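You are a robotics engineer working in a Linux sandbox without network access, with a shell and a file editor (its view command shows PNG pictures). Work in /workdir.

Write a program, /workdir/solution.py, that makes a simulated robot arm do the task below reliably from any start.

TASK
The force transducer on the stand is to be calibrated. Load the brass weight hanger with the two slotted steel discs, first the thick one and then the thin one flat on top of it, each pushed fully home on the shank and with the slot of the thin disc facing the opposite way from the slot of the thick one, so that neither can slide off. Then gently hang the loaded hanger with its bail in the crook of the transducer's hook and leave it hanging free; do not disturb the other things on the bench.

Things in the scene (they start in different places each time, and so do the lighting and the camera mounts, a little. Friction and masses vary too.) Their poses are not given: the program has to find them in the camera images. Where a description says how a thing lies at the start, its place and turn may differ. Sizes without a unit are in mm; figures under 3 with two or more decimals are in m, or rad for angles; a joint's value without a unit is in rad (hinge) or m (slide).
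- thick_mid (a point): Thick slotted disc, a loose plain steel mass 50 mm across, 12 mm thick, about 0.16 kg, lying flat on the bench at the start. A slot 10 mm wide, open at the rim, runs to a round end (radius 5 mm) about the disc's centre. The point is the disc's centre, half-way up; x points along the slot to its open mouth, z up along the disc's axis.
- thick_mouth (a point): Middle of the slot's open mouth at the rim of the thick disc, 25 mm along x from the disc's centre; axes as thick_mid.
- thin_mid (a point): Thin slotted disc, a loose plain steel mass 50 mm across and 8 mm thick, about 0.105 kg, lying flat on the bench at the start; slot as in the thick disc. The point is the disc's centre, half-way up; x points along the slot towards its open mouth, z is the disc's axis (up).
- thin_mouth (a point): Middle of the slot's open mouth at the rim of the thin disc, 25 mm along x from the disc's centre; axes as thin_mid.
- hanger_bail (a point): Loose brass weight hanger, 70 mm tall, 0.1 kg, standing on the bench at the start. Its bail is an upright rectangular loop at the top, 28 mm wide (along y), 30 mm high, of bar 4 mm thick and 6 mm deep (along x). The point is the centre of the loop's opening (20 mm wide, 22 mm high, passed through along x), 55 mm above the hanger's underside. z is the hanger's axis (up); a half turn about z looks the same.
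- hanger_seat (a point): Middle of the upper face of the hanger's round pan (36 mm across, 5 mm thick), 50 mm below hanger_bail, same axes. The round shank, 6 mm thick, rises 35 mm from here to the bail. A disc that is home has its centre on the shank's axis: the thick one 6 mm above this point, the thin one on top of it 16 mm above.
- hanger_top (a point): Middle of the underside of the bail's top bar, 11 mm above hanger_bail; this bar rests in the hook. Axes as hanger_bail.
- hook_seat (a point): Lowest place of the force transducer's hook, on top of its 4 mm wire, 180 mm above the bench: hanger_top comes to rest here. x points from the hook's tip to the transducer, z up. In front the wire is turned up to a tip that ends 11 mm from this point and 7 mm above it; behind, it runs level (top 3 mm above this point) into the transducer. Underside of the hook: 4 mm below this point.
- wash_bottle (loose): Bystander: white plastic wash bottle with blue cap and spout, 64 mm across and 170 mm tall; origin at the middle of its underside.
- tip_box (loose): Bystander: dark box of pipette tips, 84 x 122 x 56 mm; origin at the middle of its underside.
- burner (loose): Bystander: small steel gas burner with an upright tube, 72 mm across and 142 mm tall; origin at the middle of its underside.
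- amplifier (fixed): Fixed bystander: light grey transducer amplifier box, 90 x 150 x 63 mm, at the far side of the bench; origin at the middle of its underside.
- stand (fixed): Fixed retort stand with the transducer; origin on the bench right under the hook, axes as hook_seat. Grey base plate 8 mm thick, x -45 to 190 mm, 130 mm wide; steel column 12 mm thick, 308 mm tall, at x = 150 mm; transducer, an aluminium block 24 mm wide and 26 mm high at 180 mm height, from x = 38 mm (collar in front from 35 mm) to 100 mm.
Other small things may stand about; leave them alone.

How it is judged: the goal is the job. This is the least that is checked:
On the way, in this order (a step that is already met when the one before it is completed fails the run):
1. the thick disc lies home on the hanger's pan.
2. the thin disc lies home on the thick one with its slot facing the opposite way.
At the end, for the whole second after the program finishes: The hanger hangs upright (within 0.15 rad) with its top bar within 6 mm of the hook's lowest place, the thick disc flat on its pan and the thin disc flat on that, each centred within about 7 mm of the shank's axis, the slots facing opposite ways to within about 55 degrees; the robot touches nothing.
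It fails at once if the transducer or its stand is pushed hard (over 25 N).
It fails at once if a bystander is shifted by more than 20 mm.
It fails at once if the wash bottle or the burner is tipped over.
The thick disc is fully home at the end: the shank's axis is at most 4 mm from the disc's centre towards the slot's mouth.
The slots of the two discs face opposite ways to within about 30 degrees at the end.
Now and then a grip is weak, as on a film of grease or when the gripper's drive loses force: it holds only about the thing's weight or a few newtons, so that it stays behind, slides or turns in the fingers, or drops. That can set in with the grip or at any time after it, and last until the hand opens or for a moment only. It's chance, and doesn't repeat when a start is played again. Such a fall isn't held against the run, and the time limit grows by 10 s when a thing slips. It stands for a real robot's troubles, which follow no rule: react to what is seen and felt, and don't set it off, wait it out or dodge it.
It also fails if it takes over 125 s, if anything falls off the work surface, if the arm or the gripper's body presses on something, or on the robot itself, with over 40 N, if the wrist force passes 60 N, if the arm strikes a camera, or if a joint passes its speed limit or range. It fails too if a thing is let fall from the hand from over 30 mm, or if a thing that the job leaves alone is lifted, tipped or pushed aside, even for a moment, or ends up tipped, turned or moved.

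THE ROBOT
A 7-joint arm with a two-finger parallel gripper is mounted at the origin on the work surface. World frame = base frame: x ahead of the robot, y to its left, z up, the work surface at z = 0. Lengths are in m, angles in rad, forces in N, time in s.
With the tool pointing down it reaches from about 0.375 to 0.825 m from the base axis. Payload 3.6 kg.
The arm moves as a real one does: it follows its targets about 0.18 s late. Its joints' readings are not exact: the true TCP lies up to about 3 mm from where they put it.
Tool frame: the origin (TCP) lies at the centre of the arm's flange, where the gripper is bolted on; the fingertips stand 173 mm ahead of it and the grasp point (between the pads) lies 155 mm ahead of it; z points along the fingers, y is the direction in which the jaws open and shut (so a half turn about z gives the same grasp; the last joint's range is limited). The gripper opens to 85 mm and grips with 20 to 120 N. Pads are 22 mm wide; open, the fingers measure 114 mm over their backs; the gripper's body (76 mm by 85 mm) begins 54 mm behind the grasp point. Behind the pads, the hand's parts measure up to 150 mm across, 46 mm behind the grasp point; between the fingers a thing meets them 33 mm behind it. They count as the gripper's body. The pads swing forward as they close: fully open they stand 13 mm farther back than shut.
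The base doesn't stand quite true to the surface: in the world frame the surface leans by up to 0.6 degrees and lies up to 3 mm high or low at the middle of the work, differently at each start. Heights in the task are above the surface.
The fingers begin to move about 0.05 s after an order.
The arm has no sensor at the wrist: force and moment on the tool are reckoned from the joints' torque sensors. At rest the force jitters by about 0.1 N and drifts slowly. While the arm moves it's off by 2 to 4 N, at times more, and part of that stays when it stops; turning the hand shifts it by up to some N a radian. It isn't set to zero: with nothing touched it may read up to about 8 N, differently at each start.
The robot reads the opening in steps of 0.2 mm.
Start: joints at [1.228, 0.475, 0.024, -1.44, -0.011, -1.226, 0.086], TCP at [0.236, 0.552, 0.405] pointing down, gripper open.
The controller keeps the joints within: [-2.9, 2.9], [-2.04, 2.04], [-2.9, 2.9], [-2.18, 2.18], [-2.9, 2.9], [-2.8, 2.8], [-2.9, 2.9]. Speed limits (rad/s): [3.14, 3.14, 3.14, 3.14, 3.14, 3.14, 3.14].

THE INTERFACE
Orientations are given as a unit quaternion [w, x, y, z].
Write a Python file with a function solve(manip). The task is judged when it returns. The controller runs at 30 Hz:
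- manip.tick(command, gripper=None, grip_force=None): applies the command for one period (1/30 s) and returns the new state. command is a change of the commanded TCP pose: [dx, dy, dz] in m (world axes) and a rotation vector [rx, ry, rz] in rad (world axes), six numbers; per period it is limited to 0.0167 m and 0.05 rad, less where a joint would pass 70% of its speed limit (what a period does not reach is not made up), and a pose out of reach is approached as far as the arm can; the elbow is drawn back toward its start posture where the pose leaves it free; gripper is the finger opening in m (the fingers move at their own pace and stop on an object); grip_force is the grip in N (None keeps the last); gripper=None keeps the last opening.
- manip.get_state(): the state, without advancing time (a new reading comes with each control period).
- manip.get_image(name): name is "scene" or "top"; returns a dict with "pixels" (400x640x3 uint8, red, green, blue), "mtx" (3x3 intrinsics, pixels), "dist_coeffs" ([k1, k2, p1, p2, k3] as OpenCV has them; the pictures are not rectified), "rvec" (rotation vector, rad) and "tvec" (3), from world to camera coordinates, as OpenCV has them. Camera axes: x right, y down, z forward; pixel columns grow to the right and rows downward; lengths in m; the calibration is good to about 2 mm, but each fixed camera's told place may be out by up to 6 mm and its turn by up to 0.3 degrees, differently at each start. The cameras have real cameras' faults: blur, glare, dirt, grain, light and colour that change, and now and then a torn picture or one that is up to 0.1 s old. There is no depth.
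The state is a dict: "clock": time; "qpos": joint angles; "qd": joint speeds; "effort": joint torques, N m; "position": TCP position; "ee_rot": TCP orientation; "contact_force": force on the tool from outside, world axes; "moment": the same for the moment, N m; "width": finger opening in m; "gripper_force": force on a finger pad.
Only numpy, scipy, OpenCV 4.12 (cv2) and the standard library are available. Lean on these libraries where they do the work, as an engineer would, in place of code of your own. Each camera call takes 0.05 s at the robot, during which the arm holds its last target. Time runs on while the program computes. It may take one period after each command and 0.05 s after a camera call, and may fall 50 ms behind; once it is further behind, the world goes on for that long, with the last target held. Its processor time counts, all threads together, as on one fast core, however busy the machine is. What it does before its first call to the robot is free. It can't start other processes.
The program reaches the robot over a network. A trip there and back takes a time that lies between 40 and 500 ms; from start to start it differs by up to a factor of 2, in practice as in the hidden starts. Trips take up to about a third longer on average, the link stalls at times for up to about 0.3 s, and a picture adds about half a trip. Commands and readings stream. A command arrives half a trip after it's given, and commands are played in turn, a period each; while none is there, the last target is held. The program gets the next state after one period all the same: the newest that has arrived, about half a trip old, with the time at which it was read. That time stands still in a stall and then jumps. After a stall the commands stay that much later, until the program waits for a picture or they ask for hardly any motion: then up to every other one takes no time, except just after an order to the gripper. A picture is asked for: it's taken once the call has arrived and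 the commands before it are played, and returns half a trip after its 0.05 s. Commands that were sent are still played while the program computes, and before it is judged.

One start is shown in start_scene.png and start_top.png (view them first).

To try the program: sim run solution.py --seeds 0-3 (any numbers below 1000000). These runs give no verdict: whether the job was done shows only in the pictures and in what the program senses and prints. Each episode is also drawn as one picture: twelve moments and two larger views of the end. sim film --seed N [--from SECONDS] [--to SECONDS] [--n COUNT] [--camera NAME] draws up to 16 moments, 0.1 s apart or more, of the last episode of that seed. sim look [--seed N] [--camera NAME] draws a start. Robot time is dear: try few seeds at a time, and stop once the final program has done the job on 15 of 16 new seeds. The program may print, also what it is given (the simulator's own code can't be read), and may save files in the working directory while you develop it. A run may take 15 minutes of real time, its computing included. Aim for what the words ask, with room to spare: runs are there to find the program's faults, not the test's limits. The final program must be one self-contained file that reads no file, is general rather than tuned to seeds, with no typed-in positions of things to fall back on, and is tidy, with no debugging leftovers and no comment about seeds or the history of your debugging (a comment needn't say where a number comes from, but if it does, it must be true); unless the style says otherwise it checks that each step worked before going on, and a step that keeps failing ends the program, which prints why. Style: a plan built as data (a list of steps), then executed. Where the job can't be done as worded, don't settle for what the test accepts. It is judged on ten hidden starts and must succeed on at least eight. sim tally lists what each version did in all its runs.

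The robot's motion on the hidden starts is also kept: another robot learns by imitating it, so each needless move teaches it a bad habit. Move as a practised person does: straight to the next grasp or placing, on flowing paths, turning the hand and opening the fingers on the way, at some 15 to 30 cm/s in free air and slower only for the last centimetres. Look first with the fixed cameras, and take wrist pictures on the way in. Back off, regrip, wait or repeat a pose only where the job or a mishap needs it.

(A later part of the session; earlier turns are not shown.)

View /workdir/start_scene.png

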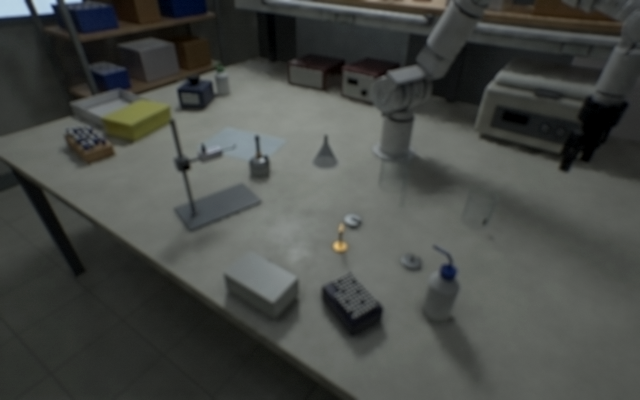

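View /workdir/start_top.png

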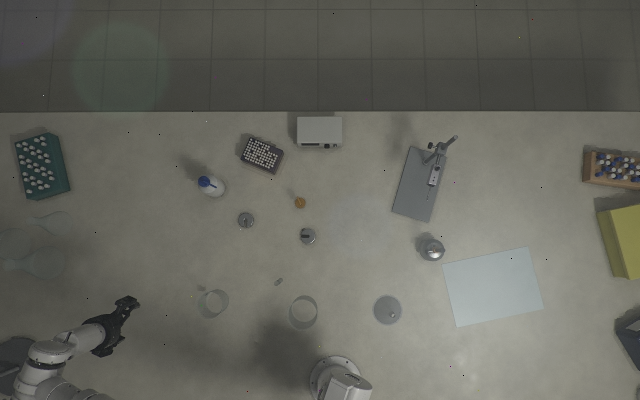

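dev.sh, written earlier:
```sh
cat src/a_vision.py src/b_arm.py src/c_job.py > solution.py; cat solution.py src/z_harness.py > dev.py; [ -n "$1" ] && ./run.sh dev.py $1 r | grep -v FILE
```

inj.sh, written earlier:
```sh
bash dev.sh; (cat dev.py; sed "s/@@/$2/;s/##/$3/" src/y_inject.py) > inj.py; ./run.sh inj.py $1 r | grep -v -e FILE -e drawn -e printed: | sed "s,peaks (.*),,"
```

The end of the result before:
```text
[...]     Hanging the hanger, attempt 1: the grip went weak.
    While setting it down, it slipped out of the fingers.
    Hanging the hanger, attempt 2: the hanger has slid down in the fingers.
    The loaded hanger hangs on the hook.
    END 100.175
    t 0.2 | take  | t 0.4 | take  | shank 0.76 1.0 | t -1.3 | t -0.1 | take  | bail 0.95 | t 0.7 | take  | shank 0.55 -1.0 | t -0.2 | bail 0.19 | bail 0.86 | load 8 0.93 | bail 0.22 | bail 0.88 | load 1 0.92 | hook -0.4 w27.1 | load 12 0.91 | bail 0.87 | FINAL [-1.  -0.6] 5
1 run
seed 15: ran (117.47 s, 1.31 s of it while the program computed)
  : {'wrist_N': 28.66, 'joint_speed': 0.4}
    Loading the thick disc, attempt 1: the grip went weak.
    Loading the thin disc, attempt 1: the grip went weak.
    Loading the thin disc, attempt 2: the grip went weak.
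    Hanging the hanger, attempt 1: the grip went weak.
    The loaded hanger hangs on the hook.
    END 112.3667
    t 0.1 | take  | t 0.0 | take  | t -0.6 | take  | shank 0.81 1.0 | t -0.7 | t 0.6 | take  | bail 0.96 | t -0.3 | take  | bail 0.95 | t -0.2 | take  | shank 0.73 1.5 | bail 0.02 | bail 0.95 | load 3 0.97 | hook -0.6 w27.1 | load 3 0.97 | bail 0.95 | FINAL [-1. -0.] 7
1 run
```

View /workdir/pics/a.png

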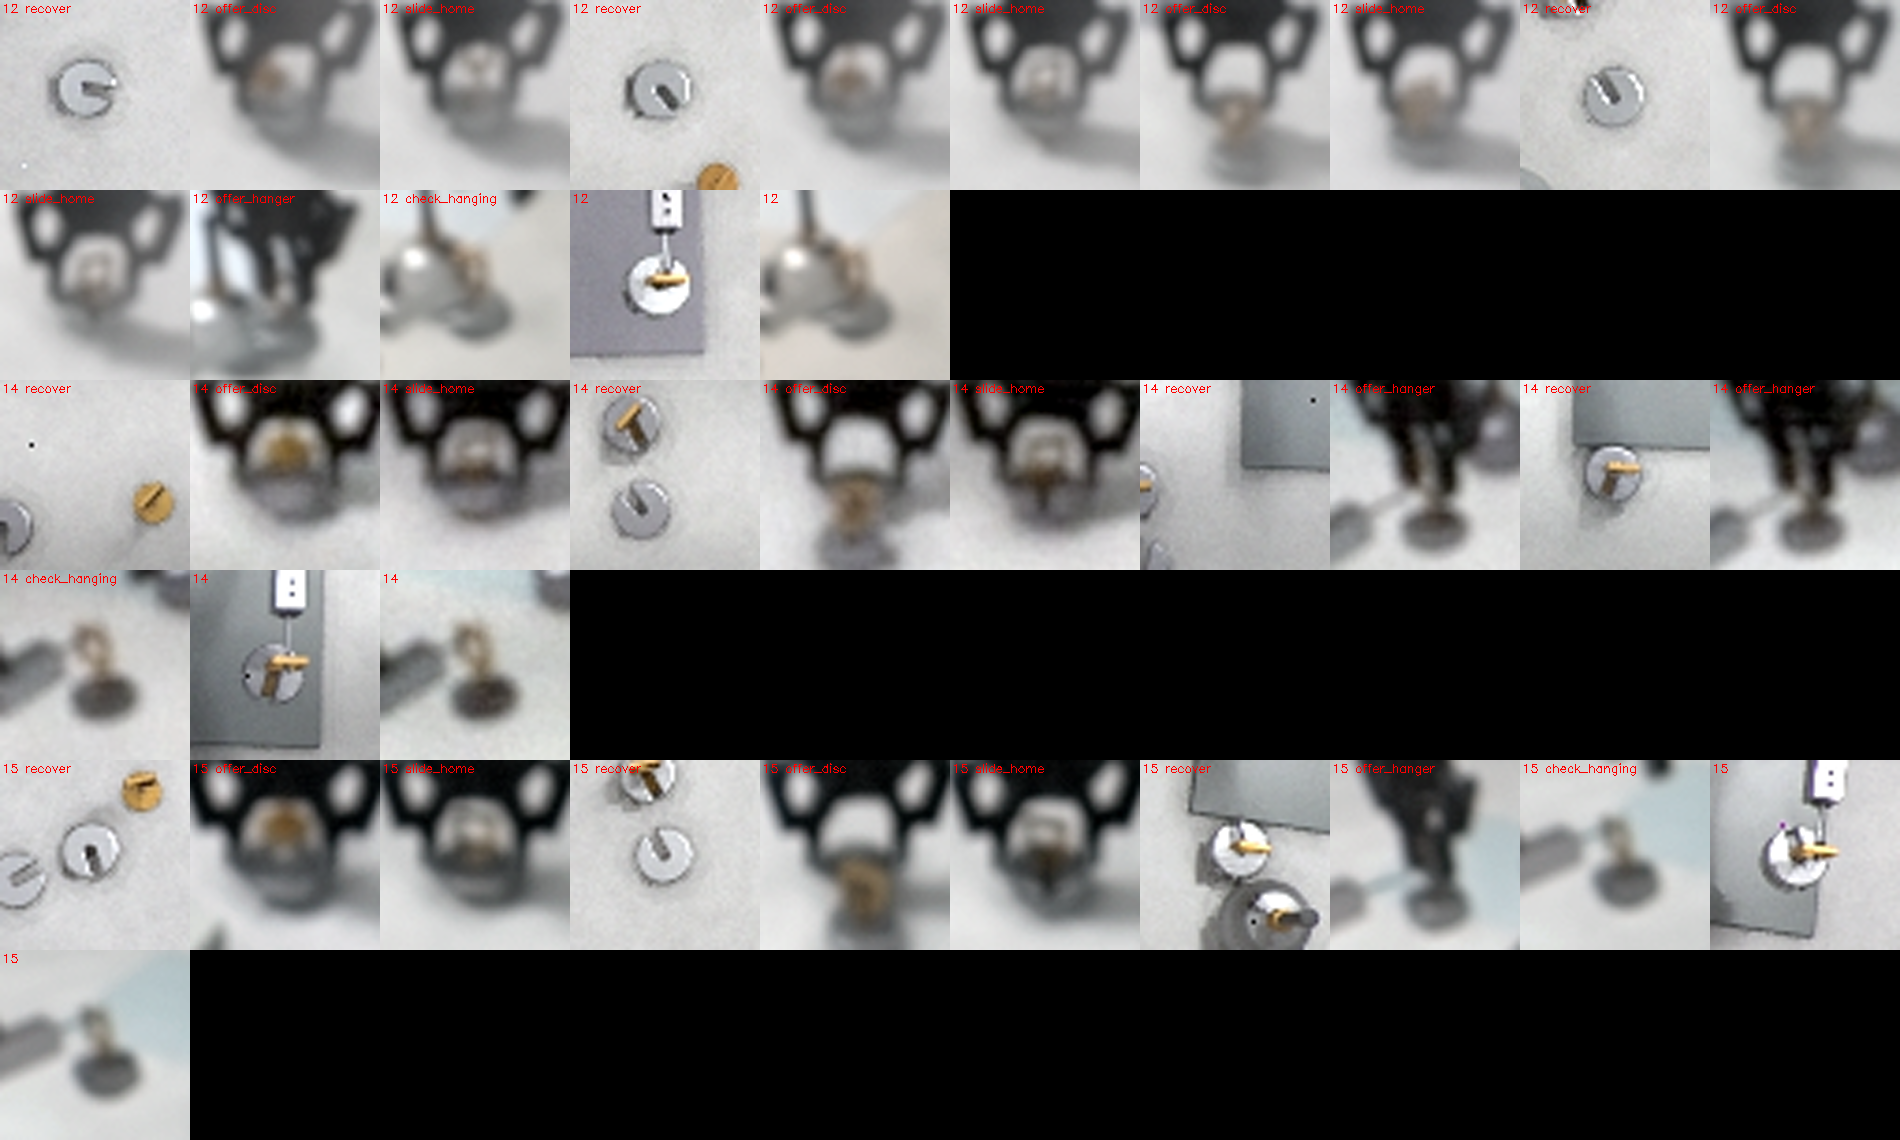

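```bash
cd /workdir; cat > ed.py <<'E'
def sub(f,*prs):
    s=open(f).read()
    for a,b in prs:
        assert a in s,a
        s=s.replace(a,b)
    open(f,'w').write(s)
def span(f,a,b,new):
    s=open(f).read();i=s.index(a);j=s.index(b,i) if b else len(s);open(f,'w').write(s[:i]+new+s[j:])
E
python3 - <<'E'
from ed import *
import pickle
for s in(12,15):
    log,_=pickle.load(open(f'data/r{s}.pkl','rb'))
    for i in range(1,len(log)):
        if log[i][0]=='recover'!=log[i-1][0]:print(s,log[i-8][0],[round(l[3]['gripper_force']) for l in log[i-8:i+40:2]])
V,A,J='src/a_vision.py','src/b_arm.py','src/c_job.py'
sub(V,('def find_rings(plan, grid, count):\n    """The places that look most like a disc\'s rim,','def find_rings(plan, grid, count, radius=DISC_R):\n    """The places that look most like the centre of a round rim,'),('np.arange(-16, 17)','np.arange(-22, 23)'),('band(np.abs(w) - DISC_R, 0.0015)','band(np.abs(w) - radius, 0.06 * radius)'),
('def find_tip_box','''def find_burner(top, plan, grid, others):
    """The burner, as upright posts: the clearest ring of its size that is none of the other things."""
    rings = [xy for xy, _ in find_rings(plan, grid, 20, 0.037) if length(others - xy).min() > 0.05]
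    axes = [top.on_plane(top.project(at(xy, PLATE_H)), 0.02) for xy in rings[:1]]
    return [(*xy, radius, height) for xy in axes for radius, height in ((0.04, 0.085), (0.014, 0.143))]


def find_tip_box'''))
span(V,'def fit_bail','def plate_outline','''def fit_bail(top, xy, floor, slots=()):
    """Place and yaw of a hanger near xy that bears a disc, the slot's direction and the fit (0 to 1).

    If the pan shows through the disc's slot, `slots` are the directions that it may have.
    """
    rgb, uv = top.window(at(xy, floor + BAIL_MID), 14)
    brass, flat = brassiness(rgb), ramps(uv)
    start = top.on_plane(uv[peak(blurred(brass, 2.5))], floor + BAIL_MID)
    strip = block((-SLOT_R, PAN_R), (-SLOT_R, SLOT_R), (floor + PAN_H,))

    def draw(p):
        bail = hanger_solids(at(p, floor), p[2])[2:]
        groups = [bail, bail[1:2]] + [bail + [placed(strip, p, slot)] for slot in p[3:]]
        return flat + [blurred(top.silhouette(uv, solids), 0.7) for solids in groups]

    def cost(layers):
        return np.sum(regress(layers, brass, 1)[0] ** 2)

    yaws = np.arange(12) * np.pi / 12
    guesses = [[*(start - 0.003 * unit(slot)), yaw, slot] for yaw in yaws for slot in slots]
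    p = min(guesses or [[*start, yaw] for yaw in yaws], key=lambda p: cost(draw(p)))
    p = fit_layers(draw, brass, p, [0.015, 0.015, 1.5, 1.5][:len(p)], rounds=1)
    return p[:2], p[2], p[-1], 1 - cost(draw(p)) / cost(flat)


''')
sub(A,('rise=0.02, drop=0.02, run_in=ORIGIN):','rise=0.02, drop=0.02, run_in=ORIGIN, overlaps=(0.6, 0.3, 0.1)):'),('for overlap in (0.6, 0.3, 0.1)','for overlap in overlaps'))
sub(J,('rise=0.015, drop=0, run_in=0.015 * unit(self.stand.yaw)))','rise=0.035, drop=0, overlaps=(0.3,)))'),
('''fit_transducer(top, pose).clip(-1.5, 1.5))
''','''fit_transducer(top, pose).clip(-1.5, 1.5))
        others = [post[:2] for post in self.bystanders] + [pan] + rings[:2]
        others += [pose[:2] + x * unit(pose[2]) for x in np.arange(0, 0.26, 0.05)]
        self.bystanders += find_burner(top, plan, grid, np.array(others))
'''),
('''    def disc_rings(self, plan, grid):''','''    def disc_rings(self, plan, grid, least=0.4):'''),('if score > 0.4 and','if score > least and'),
('xy, _, fit = fit_bail','xy, _, _, fit = fit_bail'),
('''        if length(goal[:2] - arm.pose[:2]) < 0.01:''','''        self.need_room(goal, BAIL_OPENING)
        if length(goal[:2] - arm.pose[:2]) < 0.01:'''),
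('''        arm.follow(route(arm.pose, goal, (arm.opening, opening), self.posts(), rise=0, drop=0.07)''','''        self.need_room(goal, opening)
        arm.follow(route(arm.pose, goal, (arm.opening, opening), self.posts(), rise=0, drop=0.07)'''),
('''    def square_up(self):''','''    def need_room(self, pose, opening):
        if clearance(pose, opening, self.posts(self.hanger))[0] < -0.003:
            raise Hopeless("the hanger stands where the hand cannot get at it")

    def square_up(self):'''),
('''        xy = next((xy for xy in places if np.all(length(posts[:, :2] - xy) > posts[:, 2] + radius)), arm.pose[:2])
        if length(arm.pose[:2] - self.gripped_at[:2]) < 0.01:
            xy = arm.pose[:2]
        rest = self.survey.bench(xy) + below
        if length(xy - arm.pose[:2]) > 0:
            arm.move_by([*(xy - arm.pose[:2]), 0, 0], firm=False)
''','''        room = clearance([[*xy, rest, arm.pose[3]] for xy in places], SNUG_OPENING, self.posts(thing), (radius, below))
        aside = places[np.argmax(room > 0.008)] - arm.pose[:2]
        if length(aside) > 0 and length(arm.pose[:2] - self.gripped_at[:2]) > 0.004:
            arm.move_by([*aside, 0, 0], firm=False)
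'''),('''        posts = self.posts(thing)
        places = [arm.pose[:2] + r * side for r in np.arange(0, 0.12, 0.01)''','''        rest = self.survey.bench(arm.pose) + below
        places = [arm.pose[:2] + r * side for r in np.arange(0, 0.14, 0.01)'''),('radius, below, slack = 0.045','radius, below, slack = 0.035'),
('''        self.refind_hanger(top, plan, grid, trail if self.thin.done else hanger[None])
        if not self.thin.done:
            self.refind_disc(top, plan, grid, trail)
        self.survey.solve()
''','''        if self.thin.done:
            spot = self.brass_near(plan, grid, trail)
            if self.jolted:
                self.find_shed_discs(top, plan, grid, spot)
            self.refind_hanger(top, spot)
        else:
            if self.thick.done or length(arm.parted_at - hanger) > DISC_R + PAN_R:
                self.refind_hanger(top, self.brass_near(plan, grid, hanger[None]))
            self.refind_disc(top, plan, grid, trail)
'''))
sub(A,(', run_in=ORIGIN',''),(' - [*run_in, 0, 0]',''),('[*run_in, goal[2]','[0, 0, goal[2]'))
span(J,'    def refind_hanger','    def refind_disc','''    def brass_near(self, plan, grid, trail):
        coarse = grid[::2, ::2]
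        far = length(coarse[:, :, None] - trail[::2]).min(2) > 0.07
        return coarse[peak(blurred(brassiness(plan), 3)[::2, ::2] - far)]

    def find_shed_discs(self, top, plan, grid, spot):
        """Discs that lie around a fallen hanger have to be loaded again."""
        rings = [xy for xy in self.disc_rings(plan, grid, 0.55) if PAN_R < length(xy - spot) < 0.2][:2]
        rings.sort(key=lambda xy: contact_shadow(top, xy))
        for disc, ring in zip((self.thin, self.thick), rings):
            xy, disc.yaw = fit_disc(top, ring, 0.01)
            disc.mark, disc.done = self.seen_from_top(xy, 0.01), False
            if self.footing(xy, DISC_R) or self.footing(spot, PAN_R):
                raise Hopeless("the load has come apart on the stand's base plate")

    def refind_hanger(self, top, spot):
        if self.thick.done:
            floor = self.footing(spot, 0)
            guess = top.on_plane(top.project(at(spot, 0.01)), floor + BAIL_MID)
            turns = [] if self.thin.done else np.arange(12) * np.pi / 6 if self.jolted else [0]
            xy, yaw, slot, fit = fit_bail(top, guess, floor, [self.ways[self.thick] + turn for turn in turns])
            if fit < 0.55:
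                raise Hopeless("the hanger no longer stands upright with its load")
            self.hanger.mark = self.seen_from_top(xy, floor + BAIL_MID)
            self.turn_hanger(wrap(yaw - self.hanger.yaw, np.pi))
            if self.jolted and not self.thin.done:
                self.ways = {self.thick: slot, self.thin: slot + np.pi}
        else:
            pan = find_pan(top, *top.plan_view(square(spot, 0.08), PLATE_H))
            if pan is None:
                raise Hopeless("the hanger no longer stands free and upright")
            self.hanger.mark = self.seen_from_top(pan, PAN_H)
        self.survey.solve()

''')
span(J,'def run_stage',None,'''def execute(job, plan):
    """Run the first stage whose thing is not yet dealt with, until none is left."""
    failures = {title: 0 for title, _, _ in plan}
    while not all(thing.done for _, thing, _ in plan):
        title, _, steps = next(stage for stage in plan if not stage[1].done)
        if failures[title] == ATTEMPTS:
            raise Hopeless(f"{title.lower()} failed {ATTEMPTS} times")
        try:
            for action, *arguments in steps:
                action(*arguments)
        except Mishap as mishap:
            failures[title] += 1
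            print(f"{title}, attempt {failures[title]}: {mishap}.")
            job.recover()


def solve(manip):
    job = Job(manip)
    try:
        job.look()
        execute(job, build_plan(job))
    except Hopeless as reason:
        print(f"Stopped: {reason}.")
    else:
        print("The loaded hanger hangs on the hook.")
''')
sub('src/z_harness.py',("'%.2f'%r[2]","'%.2f'%r[3]"),('b,by,q=','b,by,_,q='))
E
bash dev.sh; cat > t7.py <<'E'
from solution import *
import pickle,sys,glob
class Fake:
    def __init__(s,d):s.d={k:list(v) if k!='state' else v for k,v in d.items()}
    def get_state(s):return s.d['state']
    def get_image(s,c):return s.d[c].pop(0)
U=[]
for s in range(28):
    j=Job(Fake(pickle.load(open(f'data/s{s}.pkl','rb'))));j.look();top=j.survey.photos['top']
    im=cv2.resize(top.rgb[...,::-1].astype(np.uint8),None,fx=3,fy=3,interpolation=2);P=lambda x:np.round((top.project(x)+.5)*3-.5).astype(np.int32)
    for x,y,r,h in j.bystanders:cv2.polylines(im,[P(at([x,y]+r*RING,h if r<.03 else 0))],True,(0,255,0),1)
    cv2.circle(im,P(j.where(j.thick)),40,(0,0,255),2)
    U.append(cv2.resize(im[300:860,450:1500],(480,256),interpolation=3))
cv2.imwrite('pics/b.png',np.vstack([np.hstack(U[i:i+4]) for i in range(0,28,4)]))
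E
python3 t7.py
bash inj.sh 14 "[('offer_hanger','hanger',38,'drop')]" "[]"
bash inj.sh 15 "[('slide_home','thick',45,'drop'),('offer_hanger','hanger',80,'weak')]" "[]"
bash inj.sh 19 "[('slide_home','thin',52,'drop'),('offer_hanger','hanger',24,'drop')]" "[]"; python3 show.py 14 15 19
```

View /workdir/pics/a.png

View /workdir/pics/b.png

```text
12 offer_disc [37, 33, 31, 27, 27, 27, 33, 34, 34, 34, 34, 34, 34, 34, 34, 34, 34, 34, 34, 34, 34, 34, 34, 34]
12 slide_home [37, 37, 37, 37, 37, 37, 37, 37, 37, 37, 37, 37, 37, 37, 37, 37, 37, 37, 37, 37, 37, 37, 37, 37]
12 slide_home [41, 41, 41, 41, 41, 41, 41, 41, 41, 41, 41, 41, 41, 41, 41, 41, 41, 41, 41, 41, 41, 41, 41, 41]
15 offer_disc [43, 43, 43, 43, 43, 43, 43, 43, 43, 43, 43, 43, 43, 43, 43, 43, 43, 43, 43, 43, 43, 43, 43, 43]
15 offer_disc [41, 41, 41, 41, 41, 41, 41, 41, 41, 41, 41, 41, 41, 41, 41, 41, 41, 41, 41, 41, 41, 41, 41, 41]
15 pick_disc [40, 45, 18, 10, 8, 8, 8, 5, 4, 7, 8, 8, 8, 8, 8, 8, 8, 8, 8, 8, 8, 8, 9, 10]
15 offer_hanger [40, 40, 40, 40, 40, 40, 40, 40, 40, 40, 40, 40, 40, 40, 40, 40, 40, 40, 40, 40, 40, 40, 40, 40]
seed 14: ran (90.65 s, 1.26 s of it while the program computed)
  : {'wrist_N': 28.84, 'joint_speed': 0.44}
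    Hanging the hanger, attempt 1: the grip went weak.
    While setting it down, it slipped out of the fingers.
    Loading the thin disc, attempt 1: the disc has been taken off the hanger again.
    The loaded hanger hangs on the hook.
    END 85.375
    t 0.2 | take  | shank 0.64 1.0 | t 1.0 | t -0.5 | take  | shank 0.55 0.5 | t 0.4 | bail 0.22 | bail 0.91 | take  | bail 0.92 | t 0.3 | take  | shank 0.68 -2.0 | t -0.4 | load 2 0.95 | hook 6.6 w26.7 | load 0 0.97 | bail 0.95 | FINAL [-0.7 -0.7] 4
1 run
seed 15: ran (107.03 s, 1.21 s of it while the program computed)
  : {'wrist_N': 28.93, 'joint_speed': 0.41}
    Loading the thick disc, attempt 1: nothing bears the disc where its seat should be.
    Loading the thick disc, attempt 2: the grip went weak.
    Hanging the hanger, attempt 1: the grip went weak.
    The loaded hanger hangs on the hook.
    END 101.975
    t 0.1 | take  | shank 1.09 4.0 | t 0.5 | take  | t 0.0 | take  | shank 0.78 1.0 | t 0.5 | take  | shank 0.68 1.0 | t -0.3 | bail 0.03 | bail 0.94 | load 4 0.97 | hook -0.9 w26.9 | load 5 0.96 | bail 0.95 | FINAL [-1.1  1. ] 5
1 run
seed 19: ran (101.15 s, 1.23 s of it while the program computed)
  : {'wrist_N': 26.76, 'joint_speed': 0.31}
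    Loading the thick disc, attempt 1: the slot missed the shank.
    Hanging the hanger, attempt 1: the grip went weak.
    Hanging the hanger, attempt 2: the grip went weak.
    While setting it down, it slipped out of the fingers.
    The loaded hanger hangs on the hook.
    END 95.8917
    t 2.0 | take  | shank 1.22 1.0 | t -0.5 | take  | shank 1.03 -1.0 | t -1.6 | take  | shank 0.64 0.5 | bail 0.08 | bail 0.92 | bail 0.07 | bail 0.92 | load 4 0.98 | hook -0.1 w27.1 | load 2 0.97 | bail 0.95 | FINAL [-0.8  0.6] 3
1 run
```

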